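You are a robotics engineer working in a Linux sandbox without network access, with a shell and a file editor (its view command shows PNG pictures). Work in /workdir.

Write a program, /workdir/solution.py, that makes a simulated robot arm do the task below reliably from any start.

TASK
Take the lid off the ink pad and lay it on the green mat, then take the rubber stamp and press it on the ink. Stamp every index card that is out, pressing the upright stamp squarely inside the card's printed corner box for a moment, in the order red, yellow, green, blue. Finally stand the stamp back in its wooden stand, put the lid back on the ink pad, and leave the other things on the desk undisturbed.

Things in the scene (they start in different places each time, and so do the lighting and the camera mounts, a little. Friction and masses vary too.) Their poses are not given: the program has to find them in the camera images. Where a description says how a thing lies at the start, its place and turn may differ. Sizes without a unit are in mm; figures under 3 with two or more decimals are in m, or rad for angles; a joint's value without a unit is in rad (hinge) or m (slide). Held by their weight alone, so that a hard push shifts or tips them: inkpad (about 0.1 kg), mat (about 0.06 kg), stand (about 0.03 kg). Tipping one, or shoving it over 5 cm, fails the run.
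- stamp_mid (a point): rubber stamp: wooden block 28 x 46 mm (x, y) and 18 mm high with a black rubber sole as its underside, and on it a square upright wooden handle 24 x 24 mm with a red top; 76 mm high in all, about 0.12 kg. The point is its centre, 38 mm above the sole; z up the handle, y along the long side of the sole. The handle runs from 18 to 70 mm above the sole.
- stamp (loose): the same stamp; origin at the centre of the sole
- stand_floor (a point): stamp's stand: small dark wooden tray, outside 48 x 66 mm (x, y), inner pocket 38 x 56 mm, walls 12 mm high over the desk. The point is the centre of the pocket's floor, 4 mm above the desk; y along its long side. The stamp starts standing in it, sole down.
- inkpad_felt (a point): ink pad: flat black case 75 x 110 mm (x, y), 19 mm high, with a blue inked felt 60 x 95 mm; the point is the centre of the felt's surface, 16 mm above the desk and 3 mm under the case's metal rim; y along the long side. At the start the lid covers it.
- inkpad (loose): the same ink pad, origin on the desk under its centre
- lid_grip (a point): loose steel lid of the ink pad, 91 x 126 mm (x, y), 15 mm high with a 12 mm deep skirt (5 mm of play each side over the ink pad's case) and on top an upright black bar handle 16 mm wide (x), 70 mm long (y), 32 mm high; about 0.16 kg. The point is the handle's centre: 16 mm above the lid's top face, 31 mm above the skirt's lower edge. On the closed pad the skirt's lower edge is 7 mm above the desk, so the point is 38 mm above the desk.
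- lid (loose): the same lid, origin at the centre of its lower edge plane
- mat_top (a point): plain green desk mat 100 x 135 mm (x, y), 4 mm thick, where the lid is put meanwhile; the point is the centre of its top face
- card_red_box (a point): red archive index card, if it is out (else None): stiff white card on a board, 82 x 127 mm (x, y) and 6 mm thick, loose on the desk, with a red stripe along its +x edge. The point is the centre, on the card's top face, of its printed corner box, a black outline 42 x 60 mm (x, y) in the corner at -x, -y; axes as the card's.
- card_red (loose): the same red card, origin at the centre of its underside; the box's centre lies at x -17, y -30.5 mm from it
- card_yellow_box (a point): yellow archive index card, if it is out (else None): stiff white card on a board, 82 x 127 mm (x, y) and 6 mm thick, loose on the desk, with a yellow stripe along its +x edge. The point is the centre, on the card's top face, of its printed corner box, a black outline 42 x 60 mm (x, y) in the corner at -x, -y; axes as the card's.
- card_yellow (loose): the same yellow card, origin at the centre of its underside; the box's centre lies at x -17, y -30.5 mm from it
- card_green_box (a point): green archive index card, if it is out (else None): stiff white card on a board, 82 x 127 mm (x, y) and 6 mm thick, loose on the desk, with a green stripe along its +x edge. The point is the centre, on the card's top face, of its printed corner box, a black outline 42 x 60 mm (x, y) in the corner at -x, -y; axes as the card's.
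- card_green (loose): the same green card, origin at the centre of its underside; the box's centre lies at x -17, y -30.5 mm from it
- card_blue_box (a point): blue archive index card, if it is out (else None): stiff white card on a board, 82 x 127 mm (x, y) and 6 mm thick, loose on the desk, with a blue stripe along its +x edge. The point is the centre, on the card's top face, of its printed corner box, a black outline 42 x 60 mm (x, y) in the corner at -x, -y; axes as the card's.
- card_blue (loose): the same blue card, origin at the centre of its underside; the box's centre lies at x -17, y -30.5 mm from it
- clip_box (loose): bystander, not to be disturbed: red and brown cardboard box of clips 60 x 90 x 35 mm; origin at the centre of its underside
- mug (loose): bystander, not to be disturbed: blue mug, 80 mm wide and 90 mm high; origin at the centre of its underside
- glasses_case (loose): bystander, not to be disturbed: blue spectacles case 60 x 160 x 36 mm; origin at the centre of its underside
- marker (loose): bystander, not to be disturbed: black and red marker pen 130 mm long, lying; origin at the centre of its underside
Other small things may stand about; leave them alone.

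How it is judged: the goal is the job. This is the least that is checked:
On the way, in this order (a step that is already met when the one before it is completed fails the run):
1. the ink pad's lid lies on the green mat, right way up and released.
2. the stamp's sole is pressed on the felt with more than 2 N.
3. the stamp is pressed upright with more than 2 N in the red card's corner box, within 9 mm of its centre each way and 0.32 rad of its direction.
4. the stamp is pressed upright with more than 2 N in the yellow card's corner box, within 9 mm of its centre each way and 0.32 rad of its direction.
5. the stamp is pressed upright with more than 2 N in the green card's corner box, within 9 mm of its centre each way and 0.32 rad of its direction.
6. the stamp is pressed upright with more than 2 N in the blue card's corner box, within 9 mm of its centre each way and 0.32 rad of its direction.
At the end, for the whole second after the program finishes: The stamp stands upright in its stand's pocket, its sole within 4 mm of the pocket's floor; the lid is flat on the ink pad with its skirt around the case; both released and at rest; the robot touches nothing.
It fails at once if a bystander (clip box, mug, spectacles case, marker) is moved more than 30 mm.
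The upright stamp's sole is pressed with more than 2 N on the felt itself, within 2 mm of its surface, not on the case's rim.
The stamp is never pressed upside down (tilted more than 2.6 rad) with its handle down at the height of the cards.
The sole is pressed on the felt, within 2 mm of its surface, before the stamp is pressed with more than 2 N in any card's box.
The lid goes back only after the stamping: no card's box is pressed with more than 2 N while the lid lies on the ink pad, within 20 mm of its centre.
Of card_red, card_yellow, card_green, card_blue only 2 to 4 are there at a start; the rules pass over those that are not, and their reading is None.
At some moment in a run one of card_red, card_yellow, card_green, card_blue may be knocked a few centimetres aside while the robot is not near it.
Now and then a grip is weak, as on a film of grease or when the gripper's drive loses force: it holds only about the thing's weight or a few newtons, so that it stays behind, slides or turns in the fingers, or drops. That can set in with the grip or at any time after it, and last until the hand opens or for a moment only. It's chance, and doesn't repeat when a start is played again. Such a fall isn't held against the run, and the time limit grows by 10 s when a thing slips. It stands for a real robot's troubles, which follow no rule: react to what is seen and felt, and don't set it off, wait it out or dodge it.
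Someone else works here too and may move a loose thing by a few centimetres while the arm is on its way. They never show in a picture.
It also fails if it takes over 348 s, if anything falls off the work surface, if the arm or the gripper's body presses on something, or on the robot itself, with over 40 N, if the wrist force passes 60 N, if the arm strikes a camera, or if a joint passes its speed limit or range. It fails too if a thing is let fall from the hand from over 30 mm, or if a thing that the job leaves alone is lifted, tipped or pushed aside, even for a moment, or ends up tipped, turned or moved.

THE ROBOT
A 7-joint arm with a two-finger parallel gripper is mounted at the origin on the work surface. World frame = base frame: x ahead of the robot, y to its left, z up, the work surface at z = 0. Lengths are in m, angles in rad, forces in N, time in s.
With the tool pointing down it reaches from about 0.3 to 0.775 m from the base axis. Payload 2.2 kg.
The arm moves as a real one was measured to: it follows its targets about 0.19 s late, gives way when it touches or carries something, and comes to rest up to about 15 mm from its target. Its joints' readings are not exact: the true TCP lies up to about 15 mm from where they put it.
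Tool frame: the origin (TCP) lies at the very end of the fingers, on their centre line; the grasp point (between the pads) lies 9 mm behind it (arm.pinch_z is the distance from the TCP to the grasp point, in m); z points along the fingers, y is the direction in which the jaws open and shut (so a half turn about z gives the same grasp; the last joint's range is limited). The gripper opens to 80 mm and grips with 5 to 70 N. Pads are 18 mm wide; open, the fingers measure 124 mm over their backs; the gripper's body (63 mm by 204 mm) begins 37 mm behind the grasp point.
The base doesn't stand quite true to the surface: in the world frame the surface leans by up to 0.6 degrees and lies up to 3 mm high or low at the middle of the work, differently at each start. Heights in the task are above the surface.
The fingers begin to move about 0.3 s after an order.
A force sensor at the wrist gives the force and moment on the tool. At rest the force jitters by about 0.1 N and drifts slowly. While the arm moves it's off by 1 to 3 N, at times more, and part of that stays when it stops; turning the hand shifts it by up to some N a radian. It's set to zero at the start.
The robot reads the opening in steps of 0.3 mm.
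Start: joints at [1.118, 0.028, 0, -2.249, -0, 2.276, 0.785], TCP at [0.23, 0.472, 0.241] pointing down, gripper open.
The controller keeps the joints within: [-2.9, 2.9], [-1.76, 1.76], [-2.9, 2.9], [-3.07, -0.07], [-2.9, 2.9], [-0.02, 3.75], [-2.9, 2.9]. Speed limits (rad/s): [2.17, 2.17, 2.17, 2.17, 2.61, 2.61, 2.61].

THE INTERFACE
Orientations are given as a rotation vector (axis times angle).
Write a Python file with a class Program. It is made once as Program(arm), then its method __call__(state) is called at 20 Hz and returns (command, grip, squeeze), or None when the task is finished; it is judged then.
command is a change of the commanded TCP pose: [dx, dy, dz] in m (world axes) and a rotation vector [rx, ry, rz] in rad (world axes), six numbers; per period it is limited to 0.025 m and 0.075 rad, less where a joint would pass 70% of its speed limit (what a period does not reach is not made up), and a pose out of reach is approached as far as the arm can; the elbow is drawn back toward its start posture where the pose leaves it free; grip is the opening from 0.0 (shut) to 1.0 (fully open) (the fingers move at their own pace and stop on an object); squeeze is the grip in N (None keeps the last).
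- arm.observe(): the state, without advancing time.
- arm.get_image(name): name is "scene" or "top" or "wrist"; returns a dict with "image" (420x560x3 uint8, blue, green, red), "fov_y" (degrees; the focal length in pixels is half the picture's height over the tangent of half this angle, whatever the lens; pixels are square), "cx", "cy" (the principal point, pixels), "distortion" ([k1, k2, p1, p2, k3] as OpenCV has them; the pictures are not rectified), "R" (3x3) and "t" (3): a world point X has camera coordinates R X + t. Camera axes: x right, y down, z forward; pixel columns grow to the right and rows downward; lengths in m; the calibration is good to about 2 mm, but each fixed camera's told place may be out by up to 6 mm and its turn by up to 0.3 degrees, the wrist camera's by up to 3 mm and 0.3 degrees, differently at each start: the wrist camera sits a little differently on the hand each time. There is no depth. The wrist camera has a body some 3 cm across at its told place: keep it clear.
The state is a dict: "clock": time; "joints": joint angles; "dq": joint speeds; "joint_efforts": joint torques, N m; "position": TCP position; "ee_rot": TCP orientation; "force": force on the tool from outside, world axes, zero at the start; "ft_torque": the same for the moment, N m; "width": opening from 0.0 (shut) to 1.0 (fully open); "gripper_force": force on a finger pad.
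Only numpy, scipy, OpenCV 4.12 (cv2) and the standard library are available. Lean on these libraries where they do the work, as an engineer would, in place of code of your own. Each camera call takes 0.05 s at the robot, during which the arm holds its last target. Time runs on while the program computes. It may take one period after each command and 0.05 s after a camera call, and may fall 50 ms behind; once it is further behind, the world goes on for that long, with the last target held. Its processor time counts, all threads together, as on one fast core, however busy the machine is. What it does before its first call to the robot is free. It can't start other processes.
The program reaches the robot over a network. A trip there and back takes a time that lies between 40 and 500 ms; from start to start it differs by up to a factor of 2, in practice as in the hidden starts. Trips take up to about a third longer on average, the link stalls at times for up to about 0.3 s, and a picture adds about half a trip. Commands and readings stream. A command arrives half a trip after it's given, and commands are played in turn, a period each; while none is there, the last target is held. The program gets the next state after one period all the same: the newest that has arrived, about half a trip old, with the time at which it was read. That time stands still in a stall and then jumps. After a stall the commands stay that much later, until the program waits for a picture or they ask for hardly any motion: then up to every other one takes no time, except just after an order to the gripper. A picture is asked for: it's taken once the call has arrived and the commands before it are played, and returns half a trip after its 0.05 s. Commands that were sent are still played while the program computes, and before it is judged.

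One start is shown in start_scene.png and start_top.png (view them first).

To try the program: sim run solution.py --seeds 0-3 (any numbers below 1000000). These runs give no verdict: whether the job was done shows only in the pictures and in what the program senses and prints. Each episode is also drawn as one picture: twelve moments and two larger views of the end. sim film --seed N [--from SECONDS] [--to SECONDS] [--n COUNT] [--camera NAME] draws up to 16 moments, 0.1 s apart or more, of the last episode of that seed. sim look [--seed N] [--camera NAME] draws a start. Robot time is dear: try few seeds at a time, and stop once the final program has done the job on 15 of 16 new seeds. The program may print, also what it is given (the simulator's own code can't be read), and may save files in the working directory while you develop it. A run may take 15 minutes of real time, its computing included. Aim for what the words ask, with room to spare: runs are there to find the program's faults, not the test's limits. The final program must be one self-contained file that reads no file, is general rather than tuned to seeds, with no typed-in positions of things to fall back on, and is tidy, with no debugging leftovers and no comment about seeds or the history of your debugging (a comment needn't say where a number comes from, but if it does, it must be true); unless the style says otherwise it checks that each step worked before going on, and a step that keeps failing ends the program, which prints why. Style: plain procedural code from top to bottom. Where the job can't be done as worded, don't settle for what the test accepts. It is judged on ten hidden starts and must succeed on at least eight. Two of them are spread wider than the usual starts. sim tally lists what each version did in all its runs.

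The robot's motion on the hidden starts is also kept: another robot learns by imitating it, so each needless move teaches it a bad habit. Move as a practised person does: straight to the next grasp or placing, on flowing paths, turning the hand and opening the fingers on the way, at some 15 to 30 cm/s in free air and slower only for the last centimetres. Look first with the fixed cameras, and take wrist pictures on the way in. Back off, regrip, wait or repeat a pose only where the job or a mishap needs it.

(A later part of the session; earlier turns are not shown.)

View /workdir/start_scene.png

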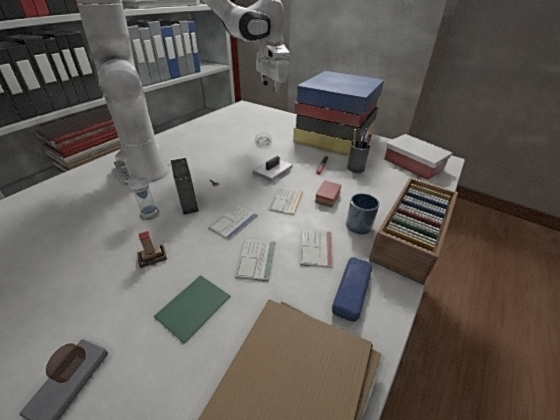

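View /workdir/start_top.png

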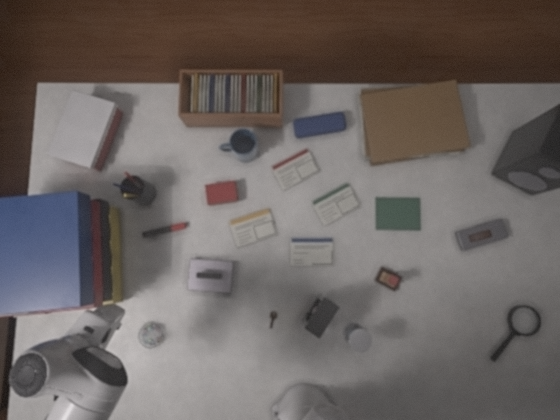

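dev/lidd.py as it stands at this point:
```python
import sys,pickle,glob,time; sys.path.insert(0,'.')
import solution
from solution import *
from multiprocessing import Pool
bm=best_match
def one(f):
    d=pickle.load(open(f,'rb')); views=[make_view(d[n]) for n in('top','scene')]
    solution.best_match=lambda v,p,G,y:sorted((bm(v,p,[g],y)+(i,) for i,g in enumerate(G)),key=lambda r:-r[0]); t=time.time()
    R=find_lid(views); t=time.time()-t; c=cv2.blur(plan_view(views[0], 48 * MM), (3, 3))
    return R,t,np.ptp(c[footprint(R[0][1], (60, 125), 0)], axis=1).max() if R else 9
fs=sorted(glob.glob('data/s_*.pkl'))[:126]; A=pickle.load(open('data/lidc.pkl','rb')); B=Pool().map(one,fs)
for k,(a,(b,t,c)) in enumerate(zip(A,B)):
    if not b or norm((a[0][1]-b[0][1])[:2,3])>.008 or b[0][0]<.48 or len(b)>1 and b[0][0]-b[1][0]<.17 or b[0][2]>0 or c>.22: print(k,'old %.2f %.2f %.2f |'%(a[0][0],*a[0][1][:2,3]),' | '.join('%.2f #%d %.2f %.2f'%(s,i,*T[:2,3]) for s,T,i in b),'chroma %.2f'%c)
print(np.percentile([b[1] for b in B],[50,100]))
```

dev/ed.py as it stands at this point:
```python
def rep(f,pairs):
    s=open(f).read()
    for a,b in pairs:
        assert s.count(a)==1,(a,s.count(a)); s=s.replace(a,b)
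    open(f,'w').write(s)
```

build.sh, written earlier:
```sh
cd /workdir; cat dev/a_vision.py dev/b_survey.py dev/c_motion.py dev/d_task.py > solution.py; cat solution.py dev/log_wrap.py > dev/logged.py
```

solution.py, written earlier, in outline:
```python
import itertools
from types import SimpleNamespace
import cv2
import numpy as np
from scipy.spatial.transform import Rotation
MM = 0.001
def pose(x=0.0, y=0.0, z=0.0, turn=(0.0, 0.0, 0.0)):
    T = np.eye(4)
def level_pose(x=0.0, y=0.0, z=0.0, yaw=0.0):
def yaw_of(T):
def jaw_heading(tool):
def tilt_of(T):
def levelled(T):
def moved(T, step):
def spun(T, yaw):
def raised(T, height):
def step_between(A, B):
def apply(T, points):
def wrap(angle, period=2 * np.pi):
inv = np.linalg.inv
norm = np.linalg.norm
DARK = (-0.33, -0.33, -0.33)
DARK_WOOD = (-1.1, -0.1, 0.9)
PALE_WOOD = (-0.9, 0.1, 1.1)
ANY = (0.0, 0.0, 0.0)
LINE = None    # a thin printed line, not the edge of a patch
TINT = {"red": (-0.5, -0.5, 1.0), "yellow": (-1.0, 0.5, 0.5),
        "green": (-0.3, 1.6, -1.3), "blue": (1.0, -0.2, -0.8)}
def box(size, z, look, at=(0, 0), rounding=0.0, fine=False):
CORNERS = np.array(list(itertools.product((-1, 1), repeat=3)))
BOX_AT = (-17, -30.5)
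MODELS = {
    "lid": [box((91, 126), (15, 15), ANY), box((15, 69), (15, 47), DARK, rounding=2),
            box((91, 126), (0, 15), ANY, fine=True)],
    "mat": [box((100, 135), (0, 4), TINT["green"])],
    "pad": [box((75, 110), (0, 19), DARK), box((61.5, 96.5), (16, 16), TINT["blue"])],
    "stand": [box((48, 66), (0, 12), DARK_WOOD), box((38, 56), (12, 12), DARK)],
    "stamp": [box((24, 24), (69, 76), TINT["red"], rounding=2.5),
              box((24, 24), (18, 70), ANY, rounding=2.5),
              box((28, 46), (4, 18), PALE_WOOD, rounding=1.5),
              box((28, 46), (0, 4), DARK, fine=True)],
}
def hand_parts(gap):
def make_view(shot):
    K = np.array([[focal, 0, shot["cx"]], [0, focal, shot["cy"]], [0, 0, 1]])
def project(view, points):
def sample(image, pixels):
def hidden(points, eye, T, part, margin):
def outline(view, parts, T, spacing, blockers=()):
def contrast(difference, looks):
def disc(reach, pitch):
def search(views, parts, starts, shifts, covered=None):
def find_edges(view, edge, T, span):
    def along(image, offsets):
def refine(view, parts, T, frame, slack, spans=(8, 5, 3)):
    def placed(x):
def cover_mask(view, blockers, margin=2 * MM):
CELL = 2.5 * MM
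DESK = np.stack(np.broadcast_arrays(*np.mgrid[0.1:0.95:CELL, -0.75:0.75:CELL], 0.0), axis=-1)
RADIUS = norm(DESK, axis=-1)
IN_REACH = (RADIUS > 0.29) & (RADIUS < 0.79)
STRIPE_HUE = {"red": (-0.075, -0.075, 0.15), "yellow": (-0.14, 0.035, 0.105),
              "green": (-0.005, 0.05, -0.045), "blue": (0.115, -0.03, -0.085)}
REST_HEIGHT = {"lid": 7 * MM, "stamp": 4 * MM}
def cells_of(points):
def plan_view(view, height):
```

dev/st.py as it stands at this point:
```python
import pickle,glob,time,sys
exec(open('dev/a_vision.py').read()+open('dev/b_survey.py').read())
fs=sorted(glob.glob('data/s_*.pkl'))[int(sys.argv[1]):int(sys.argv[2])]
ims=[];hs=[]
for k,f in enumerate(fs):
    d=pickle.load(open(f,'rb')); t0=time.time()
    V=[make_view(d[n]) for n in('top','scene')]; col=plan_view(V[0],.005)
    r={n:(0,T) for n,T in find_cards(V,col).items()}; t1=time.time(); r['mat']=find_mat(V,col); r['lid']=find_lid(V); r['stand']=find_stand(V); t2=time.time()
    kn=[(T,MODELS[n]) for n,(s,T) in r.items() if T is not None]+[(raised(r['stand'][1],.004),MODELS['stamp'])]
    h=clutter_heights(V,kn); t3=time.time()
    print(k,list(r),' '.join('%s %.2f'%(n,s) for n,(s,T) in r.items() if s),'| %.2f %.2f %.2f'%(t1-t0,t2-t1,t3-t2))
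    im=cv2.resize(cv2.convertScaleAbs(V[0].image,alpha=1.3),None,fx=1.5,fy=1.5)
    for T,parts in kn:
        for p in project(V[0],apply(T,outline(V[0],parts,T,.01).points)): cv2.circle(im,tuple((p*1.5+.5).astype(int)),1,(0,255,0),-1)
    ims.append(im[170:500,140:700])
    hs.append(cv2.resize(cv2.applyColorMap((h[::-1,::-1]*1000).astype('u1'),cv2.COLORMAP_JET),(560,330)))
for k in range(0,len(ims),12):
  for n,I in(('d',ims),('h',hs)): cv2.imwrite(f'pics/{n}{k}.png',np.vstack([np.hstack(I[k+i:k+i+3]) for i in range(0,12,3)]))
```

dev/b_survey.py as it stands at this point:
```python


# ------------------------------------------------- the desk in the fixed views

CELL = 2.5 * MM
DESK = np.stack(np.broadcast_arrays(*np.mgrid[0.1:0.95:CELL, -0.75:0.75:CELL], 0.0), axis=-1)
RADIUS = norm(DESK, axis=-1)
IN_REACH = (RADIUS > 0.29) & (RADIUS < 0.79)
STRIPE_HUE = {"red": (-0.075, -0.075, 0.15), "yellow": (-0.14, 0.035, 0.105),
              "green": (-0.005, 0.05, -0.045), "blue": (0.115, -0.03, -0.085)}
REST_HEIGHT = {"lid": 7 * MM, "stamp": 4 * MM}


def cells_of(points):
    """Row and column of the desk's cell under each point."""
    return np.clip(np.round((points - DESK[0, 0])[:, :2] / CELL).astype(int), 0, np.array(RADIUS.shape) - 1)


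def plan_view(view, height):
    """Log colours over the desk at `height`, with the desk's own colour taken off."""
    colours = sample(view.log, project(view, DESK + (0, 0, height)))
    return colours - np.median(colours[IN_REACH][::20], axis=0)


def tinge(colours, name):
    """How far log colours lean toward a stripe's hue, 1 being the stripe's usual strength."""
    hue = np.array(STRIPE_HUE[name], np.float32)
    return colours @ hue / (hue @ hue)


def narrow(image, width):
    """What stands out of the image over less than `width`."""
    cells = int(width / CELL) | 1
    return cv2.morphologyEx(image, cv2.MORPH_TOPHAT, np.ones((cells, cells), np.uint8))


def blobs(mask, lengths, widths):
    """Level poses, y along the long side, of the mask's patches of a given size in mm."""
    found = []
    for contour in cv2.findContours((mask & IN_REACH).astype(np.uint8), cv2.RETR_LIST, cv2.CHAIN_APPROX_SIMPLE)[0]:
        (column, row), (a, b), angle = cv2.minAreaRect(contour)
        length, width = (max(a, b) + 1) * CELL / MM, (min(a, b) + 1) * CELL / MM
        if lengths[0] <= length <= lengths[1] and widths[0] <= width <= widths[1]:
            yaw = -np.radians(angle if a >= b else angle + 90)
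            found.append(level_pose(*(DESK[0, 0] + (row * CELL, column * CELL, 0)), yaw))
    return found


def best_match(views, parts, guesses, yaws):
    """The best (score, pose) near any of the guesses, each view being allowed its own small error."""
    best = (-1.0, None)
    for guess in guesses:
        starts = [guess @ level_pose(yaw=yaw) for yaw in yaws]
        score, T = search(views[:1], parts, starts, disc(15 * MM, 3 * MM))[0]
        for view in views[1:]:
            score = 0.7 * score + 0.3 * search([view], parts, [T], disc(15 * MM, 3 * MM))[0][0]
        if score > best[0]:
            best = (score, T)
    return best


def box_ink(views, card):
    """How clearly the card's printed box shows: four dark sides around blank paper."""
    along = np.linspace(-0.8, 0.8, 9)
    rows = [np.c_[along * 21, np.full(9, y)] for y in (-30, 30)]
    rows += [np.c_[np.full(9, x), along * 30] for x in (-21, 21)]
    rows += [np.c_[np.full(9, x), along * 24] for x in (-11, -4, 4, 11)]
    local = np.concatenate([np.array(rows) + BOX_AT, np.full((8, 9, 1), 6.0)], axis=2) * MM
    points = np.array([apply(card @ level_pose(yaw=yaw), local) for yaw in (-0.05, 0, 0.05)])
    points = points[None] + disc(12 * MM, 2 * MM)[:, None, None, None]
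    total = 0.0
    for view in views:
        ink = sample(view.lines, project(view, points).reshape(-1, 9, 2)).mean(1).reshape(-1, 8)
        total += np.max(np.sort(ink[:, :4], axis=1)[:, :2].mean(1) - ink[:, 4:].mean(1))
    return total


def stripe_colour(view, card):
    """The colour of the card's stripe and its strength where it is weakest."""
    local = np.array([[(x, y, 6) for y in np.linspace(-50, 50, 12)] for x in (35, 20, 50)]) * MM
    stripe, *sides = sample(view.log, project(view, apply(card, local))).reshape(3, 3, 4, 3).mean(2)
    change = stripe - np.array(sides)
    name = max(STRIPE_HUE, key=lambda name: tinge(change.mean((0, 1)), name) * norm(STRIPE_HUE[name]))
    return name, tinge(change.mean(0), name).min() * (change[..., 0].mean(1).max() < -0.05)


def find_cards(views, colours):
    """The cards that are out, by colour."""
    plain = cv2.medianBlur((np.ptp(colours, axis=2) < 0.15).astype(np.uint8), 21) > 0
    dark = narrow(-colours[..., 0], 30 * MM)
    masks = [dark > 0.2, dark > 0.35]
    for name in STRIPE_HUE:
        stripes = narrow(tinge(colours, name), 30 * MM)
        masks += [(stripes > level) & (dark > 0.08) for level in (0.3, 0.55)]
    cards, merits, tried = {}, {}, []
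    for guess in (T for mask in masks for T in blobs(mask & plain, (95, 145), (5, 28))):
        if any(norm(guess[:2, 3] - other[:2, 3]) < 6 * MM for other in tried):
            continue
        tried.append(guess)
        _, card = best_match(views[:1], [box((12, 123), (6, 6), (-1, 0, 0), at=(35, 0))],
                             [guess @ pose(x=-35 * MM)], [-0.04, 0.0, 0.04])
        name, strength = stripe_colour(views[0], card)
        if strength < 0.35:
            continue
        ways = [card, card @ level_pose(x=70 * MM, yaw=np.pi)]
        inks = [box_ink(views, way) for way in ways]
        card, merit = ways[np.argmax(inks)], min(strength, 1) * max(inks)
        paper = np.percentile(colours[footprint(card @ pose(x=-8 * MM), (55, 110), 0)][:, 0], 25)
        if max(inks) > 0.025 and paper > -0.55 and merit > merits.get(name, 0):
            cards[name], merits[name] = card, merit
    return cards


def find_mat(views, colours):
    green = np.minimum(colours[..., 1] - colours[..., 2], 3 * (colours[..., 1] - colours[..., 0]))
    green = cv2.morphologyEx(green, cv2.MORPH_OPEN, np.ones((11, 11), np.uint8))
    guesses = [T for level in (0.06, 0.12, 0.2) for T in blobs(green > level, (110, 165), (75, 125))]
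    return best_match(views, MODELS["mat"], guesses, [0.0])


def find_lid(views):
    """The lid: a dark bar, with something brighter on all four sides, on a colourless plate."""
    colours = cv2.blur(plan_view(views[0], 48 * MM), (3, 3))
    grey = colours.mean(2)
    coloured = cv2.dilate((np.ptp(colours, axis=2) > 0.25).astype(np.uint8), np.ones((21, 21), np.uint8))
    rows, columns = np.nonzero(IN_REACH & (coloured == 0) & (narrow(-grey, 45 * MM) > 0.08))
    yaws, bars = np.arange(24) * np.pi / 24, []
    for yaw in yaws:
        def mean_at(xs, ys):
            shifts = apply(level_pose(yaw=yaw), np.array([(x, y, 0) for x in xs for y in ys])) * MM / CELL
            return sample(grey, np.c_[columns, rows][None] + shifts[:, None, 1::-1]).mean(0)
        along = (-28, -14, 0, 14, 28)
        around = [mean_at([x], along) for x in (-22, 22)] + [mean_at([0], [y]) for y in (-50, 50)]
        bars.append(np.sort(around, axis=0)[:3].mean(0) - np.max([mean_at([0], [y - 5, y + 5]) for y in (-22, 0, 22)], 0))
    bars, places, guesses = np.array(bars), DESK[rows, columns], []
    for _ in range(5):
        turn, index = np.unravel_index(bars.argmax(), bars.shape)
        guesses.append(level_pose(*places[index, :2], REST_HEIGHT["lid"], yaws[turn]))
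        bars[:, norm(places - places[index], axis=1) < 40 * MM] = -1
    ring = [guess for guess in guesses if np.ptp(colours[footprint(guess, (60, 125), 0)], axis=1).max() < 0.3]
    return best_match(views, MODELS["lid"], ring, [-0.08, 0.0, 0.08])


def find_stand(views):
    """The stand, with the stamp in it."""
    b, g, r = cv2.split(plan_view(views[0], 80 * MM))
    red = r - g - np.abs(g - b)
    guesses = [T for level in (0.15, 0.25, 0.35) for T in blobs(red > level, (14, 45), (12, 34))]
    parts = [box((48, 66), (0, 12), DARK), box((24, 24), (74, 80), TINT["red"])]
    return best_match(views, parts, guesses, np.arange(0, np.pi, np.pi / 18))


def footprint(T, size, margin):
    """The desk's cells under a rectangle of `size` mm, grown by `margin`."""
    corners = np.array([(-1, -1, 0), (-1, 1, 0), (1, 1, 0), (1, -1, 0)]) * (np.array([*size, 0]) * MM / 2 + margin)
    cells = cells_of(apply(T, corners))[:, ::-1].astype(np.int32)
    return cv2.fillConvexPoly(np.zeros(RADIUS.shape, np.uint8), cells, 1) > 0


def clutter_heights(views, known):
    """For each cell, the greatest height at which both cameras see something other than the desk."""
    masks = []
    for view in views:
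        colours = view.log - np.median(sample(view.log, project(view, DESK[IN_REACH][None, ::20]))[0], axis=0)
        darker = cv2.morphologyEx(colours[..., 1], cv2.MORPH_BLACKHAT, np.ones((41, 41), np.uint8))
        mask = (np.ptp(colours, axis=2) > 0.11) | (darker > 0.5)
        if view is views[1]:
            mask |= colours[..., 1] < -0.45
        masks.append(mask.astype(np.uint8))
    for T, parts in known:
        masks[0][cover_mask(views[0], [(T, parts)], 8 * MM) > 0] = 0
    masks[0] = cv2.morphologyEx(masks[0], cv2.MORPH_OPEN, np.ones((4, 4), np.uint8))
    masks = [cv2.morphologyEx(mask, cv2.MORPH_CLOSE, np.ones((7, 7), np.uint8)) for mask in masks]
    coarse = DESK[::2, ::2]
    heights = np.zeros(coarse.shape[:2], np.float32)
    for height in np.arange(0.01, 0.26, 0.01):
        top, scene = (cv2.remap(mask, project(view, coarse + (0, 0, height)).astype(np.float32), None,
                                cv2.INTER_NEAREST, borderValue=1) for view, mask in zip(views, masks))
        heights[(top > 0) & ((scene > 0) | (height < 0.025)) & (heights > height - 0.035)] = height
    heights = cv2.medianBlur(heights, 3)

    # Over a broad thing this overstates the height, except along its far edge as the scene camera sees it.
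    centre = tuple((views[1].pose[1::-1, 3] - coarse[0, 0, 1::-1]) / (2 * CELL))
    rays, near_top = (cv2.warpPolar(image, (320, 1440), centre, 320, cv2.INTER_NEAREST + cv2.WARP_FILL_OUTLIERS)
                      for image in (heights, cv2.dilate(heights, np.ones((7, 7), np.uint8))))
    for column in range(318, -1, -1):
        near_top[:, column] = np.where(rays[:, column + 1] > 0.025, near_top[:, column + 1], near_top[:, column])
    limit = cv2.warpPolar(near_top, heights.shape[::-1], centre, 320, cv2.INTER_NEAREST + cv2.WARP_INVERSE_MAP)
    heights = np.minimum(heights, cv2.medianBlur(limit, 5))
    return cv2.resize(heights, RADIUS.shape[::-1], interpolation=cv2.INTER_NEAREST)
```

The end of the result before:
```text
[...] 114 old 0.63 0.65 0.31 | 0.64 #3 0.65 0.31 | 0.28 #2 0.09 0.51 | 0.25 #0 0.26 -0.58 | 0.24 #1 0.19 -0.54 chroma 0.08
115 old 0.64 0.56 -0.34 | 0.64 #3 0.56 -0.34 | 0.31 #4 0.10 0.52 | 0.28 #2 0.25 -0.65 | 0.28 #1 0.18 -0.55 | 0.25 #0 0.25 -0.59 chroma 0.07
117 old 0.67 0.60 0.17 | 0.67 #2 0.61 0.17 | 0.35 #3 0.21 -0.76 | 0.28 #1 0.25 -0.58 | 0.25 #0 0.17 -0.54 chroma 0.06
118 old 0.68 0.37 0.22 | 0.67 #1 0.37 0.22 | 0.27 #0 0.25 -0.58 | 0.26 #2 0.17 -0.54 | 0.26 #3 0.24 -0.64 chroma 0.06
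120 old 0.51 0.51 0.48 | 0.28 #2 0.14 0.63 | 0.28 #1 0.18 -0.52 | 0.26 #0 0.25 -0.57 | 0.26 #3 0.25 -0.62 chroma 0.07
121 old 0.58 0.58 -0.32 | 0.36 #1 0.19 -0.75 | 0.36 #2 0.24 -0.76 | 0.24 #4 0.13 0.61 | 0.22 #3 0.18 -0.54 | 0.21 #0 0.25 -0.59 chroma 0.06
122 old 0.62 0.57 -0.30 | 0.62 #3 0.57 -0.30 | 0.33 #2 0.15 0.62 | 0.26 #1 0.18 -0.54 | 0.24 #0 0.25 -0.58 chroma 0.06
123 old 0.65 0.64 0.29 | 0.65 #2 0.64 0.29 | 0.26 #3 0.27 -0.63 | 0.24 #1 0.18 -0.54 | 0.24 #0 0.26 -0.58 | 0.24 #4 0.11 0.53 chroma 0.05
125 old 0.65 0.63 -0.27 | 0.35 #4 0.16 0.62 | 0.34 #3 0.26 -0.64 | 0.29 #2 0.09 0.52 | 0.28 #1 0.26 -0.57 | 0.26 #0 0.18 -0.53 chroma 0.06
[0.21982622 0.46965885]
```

```bash
cd /workdir && python3 - <<'E'
import sys; sys.path.insert(0,'dev')
s=open('dev/b_survey.py').read()
a=s.index("def find_lid"); b=s.index("def find_stand")
s=s[:a]+'''def find_lid(views):
    """The lid: a dark bar, with something brighter on all four sides, on a colourless plate."""
    colours = cv2.blur(plan_view(views[0], 48 * MM), (3, 3))
    grey = colours.mean(2)
    coloured = cv2.dilate((np.ptp(colours, axis=2) > 0.25).astype(np.uint8), np.ones((21, 21), np.uint8))
    rows, columns = np.nonzero(IN_REACH & (coloured == 0) & (narrow(-grey, 45 * MM) > 0.08))

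    def grey_at(yaw, xs, ys):
        """The mean grey over a grid of points, in mm, laid at `yaw` around each candidate cell."""
        shifts = apply(level_pose(yaw=yaw), np.array([(x, y, 0) for x in xs for y in ys])) * MM / CELL
        return sample(grey, np.c_[columns, rows][None] + shifts[:, None, 1::-1]).mean(0)

    yaws, along = np.arange(24) * np.pi / 24, (-28, -14, 0, 14, 28)
    sides = [([-22], along), ([22], along), ([0], [-50]), ([0], [50])]
    bars = np.array([np.min([grey_at(yaw, *side) for side in sides], 0) - grey_at(yaw, [0], along) for yaw in yaws])
    places, guesses = DESK[rows, columns], []
    for _ in range(7):
        turn, index = np.unravel_index(bars.argmax(), bars.shape)
        guess = level_pose(*places[index, :2], REST_HEIGHT["lid"], yaws[turn])
        bars[:, norm(places - places[index], axis=1) < 40 * MM] = -1
        if np.ptp(colours[footprint(guess, (60, 125), 0)], axis=1).max() < 0.3:
            guesses.append(guess)
    return best_match(views, MODELS["lid"], guesses, [-0.1, 0.0, 0.1])


'''+s[b:]
open('dev/b_survey.py','w').write(s)
E
sh dev/build.sh; OPENBLAS_NUM_THREADS=1 python3 dev/lidd.py | head -50
```

```text
0 old 0.68 0.54 0.34 | 0.68 #2 0.54 0.34 | 0.28 #4 0.23 -0.61 | 0.28 #1 0.20 -0.56 | 0.25 #5 0.25 -0.64 | 0.25 #0 0.26 -0.58 | 0.21 #3 0.18 -0.54 chroma 0.07
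1 old 0.59 0.37 0.35 | 0.27 #1 0.22 -0.60 | 0.26 #0 0.25 -0.57 | 0.25 #5 0.15 0.66 | 0.25 #2 0.26 -0.63 | 0.22 #3 0.19 -0.56 | 0.21 #4 0.18 -0.53 chroma 0.01
2 old 0.65 0.63 0.33 | 0.62 #4 0.63 0.33 | 0.28 #3 0.23 -0.61 | 0.28 #1 0.21 -0.56 | 0.26 #5 0.25 -0.64 | 0.25 #0 0.26 -0.58 | 0.22 #2 0.19 -0.53 chroma 0.03
3 old 0.60 0.58 0.18 | 0.61 #4 0.58 0.19 | 0.27 #2 0.23 -0.61 | 0.26 #5 0.28 -0.59 | 0.26 #3 0.25 -0.64 | 0.25 #1 0.18 -0.54 | 0.23 #0 0.25 -0.58 chroma 0.07
4 old 0.64 0.50 -0.25 | 0.63 #5 0.50 -0.25 | 0.28 #2 0.23 -0.61 | 0.28 #0 0.25 -0.58 | 0.27 #1 0.20 -0.56 | 0.26 #4 0.24 -0.63 | 0.23 #3 0.18 -0.53 chroma 0.07
5 old 0.61 0.57 0.23 | 0.61 #5 0.57 0.23 | 0.27 #3 0.22 -0.61 | 0.26 #4 0.25 -0.64 | 0.26 #2 0.17 -0.54 | 0.26 #0 0.24 -0.58 | 0.26 #1 0.19 -0.57 chroma 0.07
6 old 0.59 0.40 -0.32 | 0.31 #4 0.26 -0.65 | 0.29 #5 0.15 0.61 | 0.26 #3 0.23 -0.61 | 0.26 #0 0.20 -0.57 | 0.24 #1 0.26 -0.58 | 0.20 #2 0.18 -0.53 chroma 0.02
7 old 0.53 0.53 -0.33 | 0.28 #3 0.12 0.62 | 0.24 #4 0.24 -0.64 | 0.24 #0 0.25 -0.59 | 0.23 #1 0.20 -0.58 | 0.21 #5 0.28 -0.60 | 0.21 #2 0.18 -0.54 chroma 0.05
8 old 0.61 0.49 -0.34 | 0.60 #2 0.49 -0.34 | 0.29 #4 0.23 -0.62 | 0.27 #1 0.20 -0.57 | 0.27 #5 0.24 -0.64 | 0.26 #0 0.25 -0.59 | 0.23 #3 0.18 -0.54 chroma 0.10
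9 old 0.68 0.44 0.18 | 0.68 #4 0.44 0.18 | 0.28 #3 0.23 -0.61 | 0.27 #5 0.25 -0.64 | 0.26 #1 0.26 -0.58 | 0.25 #0 0.21 -0.58 | 0.24 #2 0.18 -0.54 chroma 0.09
10 old 0.58 0.63 0.21 | 0.28 #5 0.14 0.62 | 0.28 #4 0.23 -0.61 | 0.28 #3 0.25 -0.64 | 0.25 #0 0.25 -0.58 | 0.25 #1 0.20 -0.57 | 0.24 #2 0.18 -0.54 chroma 0.06
11 old 0.62 0.40 -0.33 | 0.61 #5 0.40 -0.33 | 0.28 #1 0.22 -0.61 | 0.28 #4 0.24 -0.64 | 0.27 #3 0.25 -0.59 | 0.26 #0 0.20 -0.57 | 0.24 #2 0.17 -0.55 chroma 0.06
12 old 0.61 0.61 -0.27 | 0.60 #5 0.61 -0.27 | 0.27 #2 0.21 -0.57 | 0.27 #0 0.26 -0.58 | 0.27 #1 0.23 -0.61 | 0.27 #4 0.25 -0.64 | 0.24 #3 0.19 -0.54 chroma 0.04
13 old 0.59 0.39 -0.22 | 0.60 #1 0.39 -0.22 | 0.28 #3 0.25 -0.64 | 0.27 #0 0.25 -0.58 | 0.25 #2 0.23 -0.60 | 0.23 #4 0.20 -0.57 | 0.21 #5 0.27 -0.57 chroma 0.04
16 old 0.65 0.52 -0.30 | 0.66 #2 0.52 -0.30 | 0.28 #5 0.25 -0.65 | 0.28 #1 0.21 -0.63 | 0.26 #0 0.25 -0.59 | 0.24 #4 0.17 -0.54 | 0.24 #3 0.20 -0.57 chroma 0.06
17 old 0.61 0.54 -0.34 | 0.29 #5 0.69 -0.08 | 0.25 #3 0.26 -0.63 | 0.25 #2 0.22 -0.60 | 0.24 #1 0.18 -0.53 | 0.24 #4 0.27 -0.58 | 0.23 #0 0.25 -0.57 chroma 0.23
18 old 0.60 0.35 0.26 | 0.59 #3 0.35 0.26 | 0.27 #4 0.18 -0.53 | 0.27 #1 0.20 -0.56 | 0.27 #0 0.25 -0.58 | 0.26 #2 0.23 -0.60 | 0.26 #5 0.25 -0.63 chroma 0.12
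19 old 0.63 0.36 0.35 | 0.31 #5 0.34 0.28 | 0.28 #4 0.27 -0.63 | 0.27 #3 0.24 -0.61 | 0.26 #6 0.28 -0.58 | 0.26 #0 0.21 -0.56 | 0.25 #2 0.19 -0.53 | 0.25 #1 0.26 -0.57 chroma 0.05
20 old 0.51 0.53 -0.32 | 0.30 #4 0.14 0.59 | 0.27 #3 0.25 -0.65 | 0.27 #2 0.23 -0.62 | 0.25 #5 0.20 -0.58 | 0.25 #1 0.18 -0.55 | 0.22 #0 0.25 -0.59 chroma 0.07
21 old 0.64 0.48 -0.24 | 0.60 #5 0.49 -0.24 | 0.30 #2 0.26 -0.58 | 0.29 #3 0.23 -0.61 | 0.29 #4 0.26 -0.64 | 0.28 #1 0.21 -0.57 | 0.21 #0 0.18 -0.53 chroma 0.07
22 old 0.63 0.62 0.27 | 0.63 #4 0.62 0.27 | 0.29 #5 0.25 -0.64 | 0.27 #2 0.18 -0.54 | 0.26 #3 0.22 -0.62 | 0.25 #0 0.25 -0.58 | 0.24 #1 0.19 -0.57 chroma 0.08
23 old 0.58 0.51 -0.31 | 0.54 #4 0.51 -0.30 | 0.34 #2 0.15 0.60 | 0.27 #3 0.25 -0.65 | 0.25 #0 0.25 -0.59 | 0.22 #1 0.18 -0.54 | 0.21 #5 0.27 -0.60 chroma 0.08
24 old 0.59 0.41 -0.24 | 0.28 #2 0.22 -0.61 | 0.28 #0 0.25 -0.58 | 0.27 #4 0.24 -0.64 | 0.26 #1 0.19 -0.56 | 0.25 #5 0.52 -0.05 | 0.24 #3 0.17 -0.53 chroma 0.02
25 old 0.59 0.51 -0.30 | 0.58 #2 0.51 -0.30 | 0.28 #4 0.23 -0.62 | 0.26 #0 0.26 -0.59 | 0.26 #5 0.25 -0.64 | 0.26 #1 0.19 -0.54 | 0.24 #3 0.21 -0.58 chroma 0.07
26 old 0.62 0.56 -0.30 | 0.61 #4 0.56 -0.30 | 0.33 #5 0.14 0.62 | 0.29 #6 0.25 -0.63 | 0.27 #1 0.20 -0.55 | 0.26 #3 0.22 -0.60 | 0.24 #0 0.25 -0.57 | 0.24 #2 0.18 -0.53 chroma 0.05
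28 old 0.64 0.57 -0.34 | 0.64 #2 0.57 -0.34 | 0.27 #4 0.22 -0.61 | 0.27 #0 0.25 -0.58 | 0.26 #5 0.24 -0.64 | 0.23 #1 0.20 -0.58 | 0.23 #3 0.18 -0.53 chroma 0.03
29 old 0.68 0.37 -0.39 | 0.67 #2 0.37 -0.39 | 0.30 #5 0.13 0.62 | 0.29 #4 0.23 -0.62 | 0.27 #1 0.20 -0.57 | 0.24 #6 0.28 -0.59 | 0.24 #0 0.25 -0.59 | 0.21 #3 0.18 -0.54 chroma 0.07
30 old 0.60 0.38 -0.36 | 0.60 #1 0.38 -0.36 | 0.28 #4 0.23 -0.61 | 0.25 #0 0.26 -0.58 | 0.24 #3 0.20 -0.57 | 0.24 #5 0.25 -0.64 | 0.23 #2 0.18 -0.54 chroma 0.07
31 old 0.60 0.52 -0.34 | 0.59 #2 0.52 -0.34 | 0.29 #1 0.21 -0.56 | 0.27 #4 0.23 -0.61 | 0.26 #5 0.26 -0.64 | 0.25 #3 0.19 -0.53 | 0.23 #0 0.26 -0.57 chroma 0.03
32 old 0.68 0.54 -0.22 | 0.67 #5 0.54 -0.21 | 0.30 #3 0.23 -0.60 | 0.30 #1 0.25 -0.58 | 0.28 #4 0.26 -0.64 | 0.27 #0 0.20 -0.56 | 0.22 #2 0.18 -0.53 chroma 0.02
33 old 0.58 0.42 -0.32 | 0.57 #6 0.42 -0.32 | 0.31 #4 0.13 0.63 | 0.30 #5 0.25 -0.66 | 0.27 #3 0.23 -0.62 | 0.26 #1 0.18 -0.54 | 0.26 #0 0.25 -0.59 | 0.23 #2 0.21 -0.56 chroma 0.06
34 old 0.58 0.56 0.21 | 0.25 #5 0.14 0.60 | 0.23 #2 0.25 -0.64 | 0.21 #0 0.25 -0.58 | 0.20 #4 0.20 -0.57 | 0.18 #3 0.28 -0.59 | 0.18 #1 0.18 -0.54 chroma 0.03
35 old 0.57 0.62 -0.26 | 0.28 #4 0.25 -0.65 | 0.27 #2 0.23 -0.61 | 0.26 #1 0.25 -0.58 | 0.25 #0 0.20 -0.57 | 0.24 #5 0.54 -0.16 | 0.23 #3 0.18 -0.54 chroma 0.03
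36 old 0.60 0.36 0.27 | 0.57 #5 0.36 0.27 | 0.28 #4 0.24 -0.65 | 0.27 #3 0.22 -0.62 | 0.27 #6 0.53 0.07 | 0.27 #1 0.25 -0.59 | 0.27 #0 0.20 -0.57 | 0.25 #2 0.18 -0.54 chroma 0.07
37 old 0.54 0.33 0.28 | 0.28 #5 0.15 0.58 | 0.26 #1 0.20 -0.56 | 0.26 #3 0.23 -0.61 | 0.26 #0 0.26 -0.58 | 0.24 #4 0.25 -0.64 | 0.23 #2 0.18 -0.53 chroma 0.06
38 old 0.65 0.57 0.18 | 0.29 #5 0.15 0.59 | 0.26 #3 0.25 -0.64 | 0.26 #1 0.19 -0.54 | 0.25 #0 0.26 -0.59 | 0.22 #4 0.28 -0.60 | 0.21 #2 0.21 -0.57 chroma 0.07
39 old 0.80 0.60 0.33 | 0.77 #1 0.60 0.33 | 0.32 #4 0.59 0.26 | 0.30 #5 0.23 -0.61 | 0.28 #0 0.20 -0.57 | 0.28 #2 0.26 -0.58 | 0.27 #6 0.26 -0.65 | 0.23 #3 0.18 -0.54 chroma 0.09
40 old 0.55 0.59 -0.32 | 0.57 #5 0.59 -0.32 | 0.27 #3 0.22 -0.62 | 0.25 #0 0.25 -0.59 | 0.23 #4 0.26 -0.64 | 0.23 #2 0.19 -0.58 | 0.22 #1 0.17 -0.54 chroma 0.04
41 old 0.56 0.56 -0.33 | 0.38 #4 0.27 0.72 | 0.32 #5 0.15 0.62 | 0.25 #2 0.24 -0.64 | 0.24 #0 0.25 -0.58 | 0.23 #3 0.20 -0.57 | 0.19 #1 0.17 -0.53 chroma 0.25
42 old 0.57 0.54 0.21 | 0.58 #5 0.53 0.21 | 0.28 #3 0.22 -0.61 | 0.28 #4 0.24 -0.64 | 0.26 #2 0.25 -0.59 | 0.26 #0 0.21 -0.56 | 0.22 #1 0.18 -0.54 chroma 0.06
43 old 0.54 0.56 -0.35 | 0.23 #3 0.39 -0.21 | 0.23 #2 0.23 -0.61 | 0.23 #0 0.25 -0.59 | 0.22 #4 0.25 -0.65 | 0.22 #1 0.21 -0.56 | 0.21 #5 0.18 -0.54 chroma 0.23
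44 old 0.59 0.41 -0.34 | 0.58 #2 0.41 -0.34 | 0.26 #0 0.26 -0.58 | 0.25 #3 0.27 -0.64 | 0.25 #4 0.23 -0.61 | 0.22 #5 0.27 -0.58 | 0.21 #1 0.19 -0.53 chroma 0.04
45 old 0.58 0.53 0.29 | 0.26 #5 0.23 -0.62 | 0.26 #4 0.26 -0.65 | 0.24 #0 0.26 -0.59 | 0.23 #2 0.20 -0.58 | 0.22 #1 0.19 -0.54 | 0.21 #3 0.28 -0.60 chroma 0.03
46 old 0.64 0.60 -0.34 | 0.63 #4 0.60 -0.34 | 0.28 #2 0.23 -0.61 | 0.27 #1 0.20 -0.57 | 0.26 #5 0.25 -0.64 | 0.25 #0 0.26 -0.58 | 0.24 #3 0.18 -0.54 chroma 0.09
48 old 0.70 0.48 0.32 | 0.70 #1 0.48 0.32 | 0.28 #4 0.23 -0.62 | 0.27 #3 0.21 -0.57 | 0.24 #5 0.28 -0.59 | 0.23 #0 0.26 -0.58 | 0.22 #2 0.19 -0.54 chroma 0.09
49 old 0.61 0.54 0.35 | 0.44 #4 0.53 0.35 | 0.27 #5 0.25 -0.64 | 0.26 #0 0.20 -0.57 | 0.26 #3 0.25 -0.58 | 0.26 #2 0.23 -0.62 | 0.25 #1 0.18 -0.54 chroma 0.04
50 old 0.57 0.42 -0.30 | 0.54 #1 0.42 -0.31 | 0.26 #0 0.25 -0.59 | 0.25 #5 0.26 -0.64 | 0.25 #4 0.22 -0.61 | 0.25 #2 0.20 -0.58 | 0.24 #3 0.18 -0.55 chroma 0.02
51 old 0.60 0.45 -0.34 | 0.61 #3 0.45 -0.34 | 0.26 #2 0.18 -0.53 | 0.25 #0 0.25 -0.57 | 0.25 #1 0.20 -0.56 | 0.24 #4 0.25 -0.63 | 0.22 #5 0.28 -0.58 chroma 0.09
52 old 0.59 0.44 0.17 | 0.58 #1 0.44 0.17 | 0.26 #4 0.25 -0.64 | 0.26 #0 0.25 -0.59 | 0.24 #2 0.21 -0.58 | 0.23 #3 0.18 -0.54 | 0.21 #5 0.27 -0.59 chroma 0.09
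53 old 0.60 0.40 0.25 | 0.60 #4 0.40 0.25 | 0.28 #3 0.23 -0.62 | 0.28 #5 0.26 -0.65 | 0.28 #1 0.25 -0.59 | 0.26 #0 0.20 -0.58 | 0.25 #2 0.18 -0.55 chroma 0.08
Traceback (most recent call last):
  File "/workdir/dev/lidd.py", line 13, in <module>
    if not b or norm((a[0][1]-b[0][1])[:2,3])>.008 or b[0][0]<.48 or len(b)>1 and b[0][0]-b[1][0]<.17 or b[0][2]>0 or c>.22: print(k,'old %.2f %.2f %.2f |'%(a[0][0],*a[0][1][:2,3]),' | '.join('%.2f #%d %.2f %.2f'%(s,i,*T[:2,3]) for s,T,i in b),'chroma %.2f'%c)
                                                                                                                             ~~~~~^^^^^^^^^^^^^^^^^^^^^^^^^^^^^^^^^^^^^^^^^^^^^^^^^^^^^^^^^^^^^^^^^^^^^^^^^^^^^^^^^^^^^^^^^^^^^^^^^^^^^^^^^^^^^^^^^^^^^^^^^^^^^^^^^^
BrokenPipeError: [Errno 32] Broken pipe
```

```bash
cd /workdir && python3 - <<'E'
import sys; sys.path.insert(0,'dev')
from ed import rep
rep('dev/b_survey.py',[("    grey = colours.mean(2)\n","    grey = np.exp(colours.mean(2))\n"),("(narrow(-grey, 45 * MM) > 0.08)","(narrow(-grey, 45 * MM) > 0.05)"),("for _ in range(7)","for _ in range(5)")])
E
sh dev/build.sh; OPENBLAS_NUM_THREADS=1 python3 dev/lidd.py | head -40
```

```text
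0 old 0.68 0.54 0.34 | 0.68 #3 0.54 0.34 | 0.27 #0 0.26 -0.58 | 0.25 #1 0.20 -0.57 | 0.20 #2 0.18 -0.54 chroma 0.07
1 old 0.59 0.37 0.35 | 0.27 #2 0.22 -0.60 | 0.26 #0 0.25 -0.57 | 0.24 #1 0.67 0.01 | 0.22 #3 0.54 0.15 chroma 0.01
2 old 0.65 0.63 0.33 | 0.28 #1 0.26 -0.58 | 0.27 #3 0.25 -0.63 | 0.25 #2 0.18 -0.53 | 0.25 #0 0.22 -0.56 chroma 0.01
3 old 0.60 0.58 0.18 | 0.27 #4 0.23 -0.61 | 0.26 #3 0.55 -0.09 | 0.26 #0 0.25 -0.59 | 0.25 #2 0.18 -0.54 | 0.24 #1 0.20 -0.57 chroma 0.03
4 old 0.64 0.50 -0.25 | 0.28 #0 0.25 -0.58 | 0.28 #3 0.23 -0.61 | 0.25 #2 0.53 -0.09 | 0.24 #1 0.20 -0.57 chroma 0.02
5 old 0.61 0.57 0.23 | 0.27 #3 0.22 -0.61 | 0.26 #0 0.24 -0.58 | 0.24 #1 0.20 -0.57 | 0.22 #2 0.17 -0.53 chroma 0.03
6 old 0.59 0.40 -0.32 | 0.27 #2 0.26 -0.58 | 0.26 #3 0.23 -0.61 | 0.24 #1 0.18 -0.54 | 0.23 #0 0.21 -0.57 chroma 0.02
7 old 0.53 0.53 -0.33 | 0.24 #1 0.25 -0.65 | 0.24 #0 0.25 -0.59 | 0.23 #2 0.20 -0.58 | 0.21 #3 0.18 -0.54 chroma 0.02
8 old 0.61 0.49 -0.34 | 0.60 #3 0.49 -0.34 | 0.29 #4 0.23 -0.62 | 0.26 #0 0.25 -0.59 | 0.24 #1 0.21 -0.56 | 0.23 #2 0.18 -0.54 chroma 0.10
9 old 0.68 0.44 0.18 | 0.26 #3 0.26 -0.58 | 0.25 #1 0.21 -0.58 | 0.24 #4 0.19 -0.54 | 0.23 #2 0.61 0.11 | 0.22 #0 0.61 0.12 chroma 0.03
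10 old 0.58 0.63 0.21 | 0.27 #2 0.24 -0.64 | 0.25 #0 0.25 -0.58 | 0.25 #3 0.37 0.14 | 0.23 #1 0.18 -0.54 | 0.22 #4 0.28 -0.59 chroma 0.03
11 old 0.62 0.40 -0.33 | 0.28 #3 0.22 -0.61 | 0.27 #4 0.18 -0.54 | 0.26 #0 0.20 -0.58 | 0.24 #1 0.50 -0.16 | 0.23 #2 0.62 -0.06 chroma 0.03
12 old 0.61 0.61 -0.27 | 0.27 #0 0.26 -0.58 | 0.25 #1 0.21 -0.56 | 0.24 #2 0.24 -0.62 | 0.21 #3 0.18 -0.54 chroma 0.01
13 old 0.59 0.39 -0.22 | 0.60 #2 0.39 -0.22 | 0.27 #0 0.25 -0.58 | 0.24 #3 0.57 -0.10 | 0.20 #1 0.53 -0.09 chroma 0.04
16 old 0.65 0.52 -0.30 | 0.65 #2 0.52 -0.30 | 0.30 #1 0.59 -0.10 | 0.27 #3 0.58 -0.08 | 0.26 #0 0.25 -0.59 chroma 0.06
17 old 0.61 0.54 -0.34 | 0.29 #0 0.69 -0.08 | 0.25 #1 0.25 -0.57 | 0.24 #4 0.18 -0.53 | 0.24 #3 0.21 -0.55 | 0.22 #2 0.65 -0.09 chroma 0.23
18 old 0.60 0.35 0.26 | 0.27 #4 0.64 -0.09 | 0.27 #2 0.25 -0.58 | 0.25 #3 0.41 0.08 | 0.24 #1 0.21 -0.57 | 0.23 #0 0.60 -0.08 chroma 0.12
19 old 0.63 0.36 0.35 | 0.31 #2 0.34 0.28 | 0.28 #4 0.27 -0.63 | 0.26 #1 0.21 -0.56 | 0.25 #3 0.19 -0.53 | 0.25 #0 0.26 -0.57 chroma 0.05
20 old 0.51 0.53 -0.32 | 0.27 #3 0.25 -0.65 | 0.27 #4 0.23 -0.62 | 0.25 #1 0.25 -0.59 | 0.24 #2 0.18 -0.55 | 0.24 #0 0.21 -0.57 chroma 0.03
21 old 0.64 0.48 -0.24 | 0.29 #2 0.26 -0.58 | 0.29 #4 0.26 -0.64 | 0.29 #3 0.23 -0.61 | 0.24 #1 0.21 -0.58 | 0.21 #0 0.18 -0.53 chroma 0.02
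22 old 0.63 0.62 0.27 | 0.63 #4 0.62 0.27 | 0.29 #2 0.73 0.02 | 0.27 #3 0.18 -0.54 | 0.25 #0 0.25 -0.58 | 0.23 #1 0.20 -0.57 chroma 0.08
23 old 0.58 0.51 -0.31 | 0.31 #3 0.22 -0.62 | 0.27 #0 0.25 -0.59 | 0.27 #4 0.26 -0.65 | 0.26 #2 0.21 -0.56 | 0.22 #1 0.18 -0.54 chroma 0.03
24 old 0.59 0.41 -0.24 | 0.27 #4 0.24 -0.58 | 0.25 #2 0.52 0.00 | 0.25 #0 0.52 -0.05 | 0.24 #1 0.44 0.13 | 0.24 #3 0.20 -0.57 chroma 0.02
25 old 0.59 0.51 -0.30 | 0.58 #4 0.51 -0.30 | 0.28 #2 0.23 -0.62 | 0.26 #0 0.26 -0.59 | 0.26 #1 0.19 -0.54 | 0.25 #3 0.22 -0.56 chroma 0.07
26 old 0.62 0.56 -0.30 | 0.28 #4 0.59 0.20 | 0.27 #3 0.20 -0.55 | 0.27 #2 0.45 0.14 | 0.26 #0 0.25 -0.57 | 0.24 #1 0.18 -0.53 chroma 0.24
28 old 0.64 0.57 -0.34 | 0.64 #2 0.57 -0.34 | 0.30 #3 0.24 -0.66 | 0.27 #0 0.25 -0.58 | 0.23 #1 0.20 -0.58 chroma 0.03
30 old 0.60 0.38 -0.36 | 0.60 #1 0.38 -0.36 | 0.26 #0 0.25 -0.58 | 0.23 #3 0.28 -0.59 | 0.19 #2 0.18 -0.54 chroma 0.07
31 old 0.60 0.52 -0.34 | 0.59 #1 0.52 -0.34 | 0.29 #4 0.21 -0.56 | 0.26 #3 0.26 -0.64 | 0.24 #2 0.52 -0.16 | 0.23 #0 0.26 -0.57 chroma 0.03
32 old 0.68 0.54 -0.22 | 0.28 #1 0.25 -0.57 | 0.28 #2 0.26 -0.64 | 0.25 #3 0.27 -0.58 | 0.22 #0 0.18 -0.53 chroma 0.01
33 old 0.58 0.42 -0.32 | 0.27 #3 0.23 -0.62 | 0.26 #1 0.21 -0.56 | 0.26 #0 0.25 -0.59 | 0.22 #4 0.67 -0.17 | 0.21 #2 0.18 -0.54 chroma 0.03
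34 old 0.58 0.56 0.21 | 0.23 #2 0.63 -0.13 | 0.22 #1 0.26 -0.64 | 0.21 #0 0.25 -0.58 | 0.20 #3 0.48 0.03 chroma 0.14
35 old 0.57 0.62 -0.26 | 0.32 #3 0.25 -0.65 | 0.26 #1 0.25 -0.58 | 0.24 #4 0.54 -0.16 | 0.23 #2 0.18 -0.54 | 0.23 #0 0.21 -0.56 chroma 0.02
36 old 0.60 0.36 0.27 | 0.27 #4 0.22 -0.62 | 0.27 #1 0.53 0.07 | 0.27 #2 0.25 -0.59 | 0.25 #0 0.21 -0.57 | 0.25 #3 0.18 -0.54 chroma 0.01
37 old 0.54 0.33 0.28 | 0.26 #0 0.26 -0.58 | 0.23 #3 0.21 -0.56 | 0.22 #2 0.44 -0.07 | 0.22 #1 0.42 -0.06 chroma 0.02
38 old 0.65 0.57 0.18 | 0.28 #3 0.25 -0.64 | 0.26 #1 0.19 -0.54 | 0.25 #0 0.26 -0.59 | 0.24 #4 0.28 -0.60 | 0.21 #2 0.21 -0.57 chroma 0.03
40 old 0.55 0.59 -0.32 | 0.25 #0 0.25 -0.59 | 0.24 #1 0.60 0.04 | 0.23 #4 0.19 -0.58 | 0.23 #2 0.58 0.06 | 0.22 #3 0.17 -0.54 chroma 0.02
41 old 0.56 0.56 -0.33 | 0.27 #1 0.27 0.73 | 0.25 #0 0.25 -0.58 | 0.25 #2 0.24 -0.64 | 0.22 #4 0.54 0.20 | 0.19 #3 0.17 -0.53 chroma 0.24
42 old 0.57 0.54 0.21 | 0.28 #3 0.22 -0.61 | 0.27 #2 0.25 -0.59 | 0.26 #0 0.21 -0.56 | 0.22 #1 0.18 -0.54 chroma 0.02
43 old 0.54 0.56 -0.35 | 0.24 #3 0.38 -0.18 | 0.24 #2 0.54 -0.02 | 0.23 #0 0.39 -0.21 | 0.23 #1 0.54 -0.01 | 0.22 #4 0.25 -0.59 chroma 0.23
44 old 0.59 0.41 -0.34 | 0.58 #3 0.41 -0.34 | 0.26 #0 0.26 -0.58 | 0.25 #4 0.26 -0.64 | 0.25 #2 0.45 -0.19 | 0.25 #1 0.19 -0.54 chroma 0.04
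```

```bash
cd /workdir && python3 - <<'E'
import sys; sys.path.insert(0,'dev')
s=open('dev/b_survey.py').read()
a=s.index("def find_lid"); b=s.index("def find_stand")
s=s[:a]+'''def find_lid(views):
    """The lid: a dark bar on a colourless plate."""
    colours = plan_view(views[0], 45 * MM)
    chroma = np.ptp(cv2.blur(colours, (3, 3)), axis=2)
    guesses = []
    for width in (30 * MM, 45 * MM):
        bars = narrow(-colours.mean(2), width)
        for T in (T for level in (0.55, 0.38, 0.27, 0.19, 0.13) for T in blobs(bars > level, (50, 95), (8, 40))):
            new = all(norm((T - other)[:2, 3]) > 8 * MM or abs(wrap(yaw_of(T) - yaw_of(other), np.pi)) > 0.1
                      for other in guesses)
            if new and chroma[footprint(T, (60, 120), 0)].max() < 0.27:
                guesses.append(raised(T, REST_HEIGHT["lid"]))
    return best_match(views, MODELS["lid"], guesses, [-0.16, -0.08, 0.0, 0.08, 0.16])


'''+s[b:]
open('dev/b_survey.py','w').write(s)
E
sh dev/build.sh; sed -i 's/len(b)>1 and b\[0\]\[0\]-b\[1\]\[0\]<.17 or b\[0\]\[2\]>0 or c>.22/any(b[0][0]-x[0]<.15 and norm((x[1]-b[0][1])[:2,3])>.03 for x in b) or c>.18/; s/for s,T,i in b)/for s,T,i in b[:4])/' dev/lidd.py; OPENBLAS_NUM_THREADS=1 python3 dev/lidd.py | head -40
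```

```text
24 old 0.59 0.41 -0.24 | 0.58 #8 0.41 -0.25 | 0.58 #0 0.41 -0.24 | 0.48 #7 0.61 0.50 | 0.30 #1 0.12 0.60 chroma 0.04
42 old 0.57 0.54 0.21 | 0.57 #0 0.53 0.21 | 0.43 #5 0.62 0.50 | 0.30 #2 0.12 0.62 | 0.29 #1 0.18 0.57 chroma 0.06
54 old 0.52 0.34 0.25 | 0.52 #12 0.34 0.25 | 0.52 #2 0.34 0.25 | 0.39 #9 0.62 0.50 | 0.35 #5 0.29 -0.02 chroma 0.06
84 old 0.54 0.51 -0.32 | 0.53 #1 0.51 -0.32 | 0.39 #5 0.50 -0.50 | 0.30 #9 0.12 0.62 | 0.30 #2 0.12 0.62 chroma 0.07
90 old 0.38 0.50 -0.51 | 0.33 #2 0.40 0.31 | 0.32 #5 0.22 0.55 | 0.29 #1 0.14 0.62 | 0.26 #0 0.25 -0.64 chroma 0.07
100 old 0.53 0.56 0.36 | 0.53 #3 0.56 0.36 | 0.45 #5 0.61 0.50 | 0.34 #11 0.60 0.46 | 0.34 #6 0.61 0.45 chroma 0.11
105 old 0.54 0.51 -0.32 | 0.54 #1 0.51 -0.33 | 0.40 #4 0.50 -0.51 | 0.35 #9 0.71 0.27 | 0.34 #10 0.23 0.69 chroma 0.05
120 old 0.51 0.51 0.48 | 0.48 #0 0.43 0.33 | 0.30 #1 0.13 0.63 | 0.29 #2 0.14 0.63 | 0.28 #8 0.30 -0.05 chroma 0.04
[0.18406951 0.37391615]
```

```bash
cd /workdir && python3 - <<'E'
import sys,pickle,glob; sys.path.insert(0,'.')
from solution import *
fs=sorted(glob.glob('data/s_*.pkl')); rows=[]
for k,c in ((90,(.41,.37)),(24,(.61,.5)),(100,(.61,.5))):
    d=pickle.load(open(fs[k],'rb')); V=[make_view(d[n]) for n in('top','scene')]
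    g=np.stack(np.broadcast_arrays(*np.mgrid[-.12:.12:.0006,-.12:.12:.0006],.03),-1)+(*c,0)
    b=narrow(-plan_view(V[0],.045).mean(2),.045); r,cc=cells_of(np.array([[*c,0]]))[0]
    rows.append(np.hstack([np.clip(sample(v.image,project(v,g))*1.2,0,255).astype('u1') for v in V]+[cv2.resize(cv2.applyColorMap(np.clip(b[r-48:r+48,cc-48:cc+48]*300,0,255).astype('u1'),2),(400,400))]))
cv2.imwrite('pics/show.png',np.vstack(rows))
E
```

View /workdir/pics/show.png

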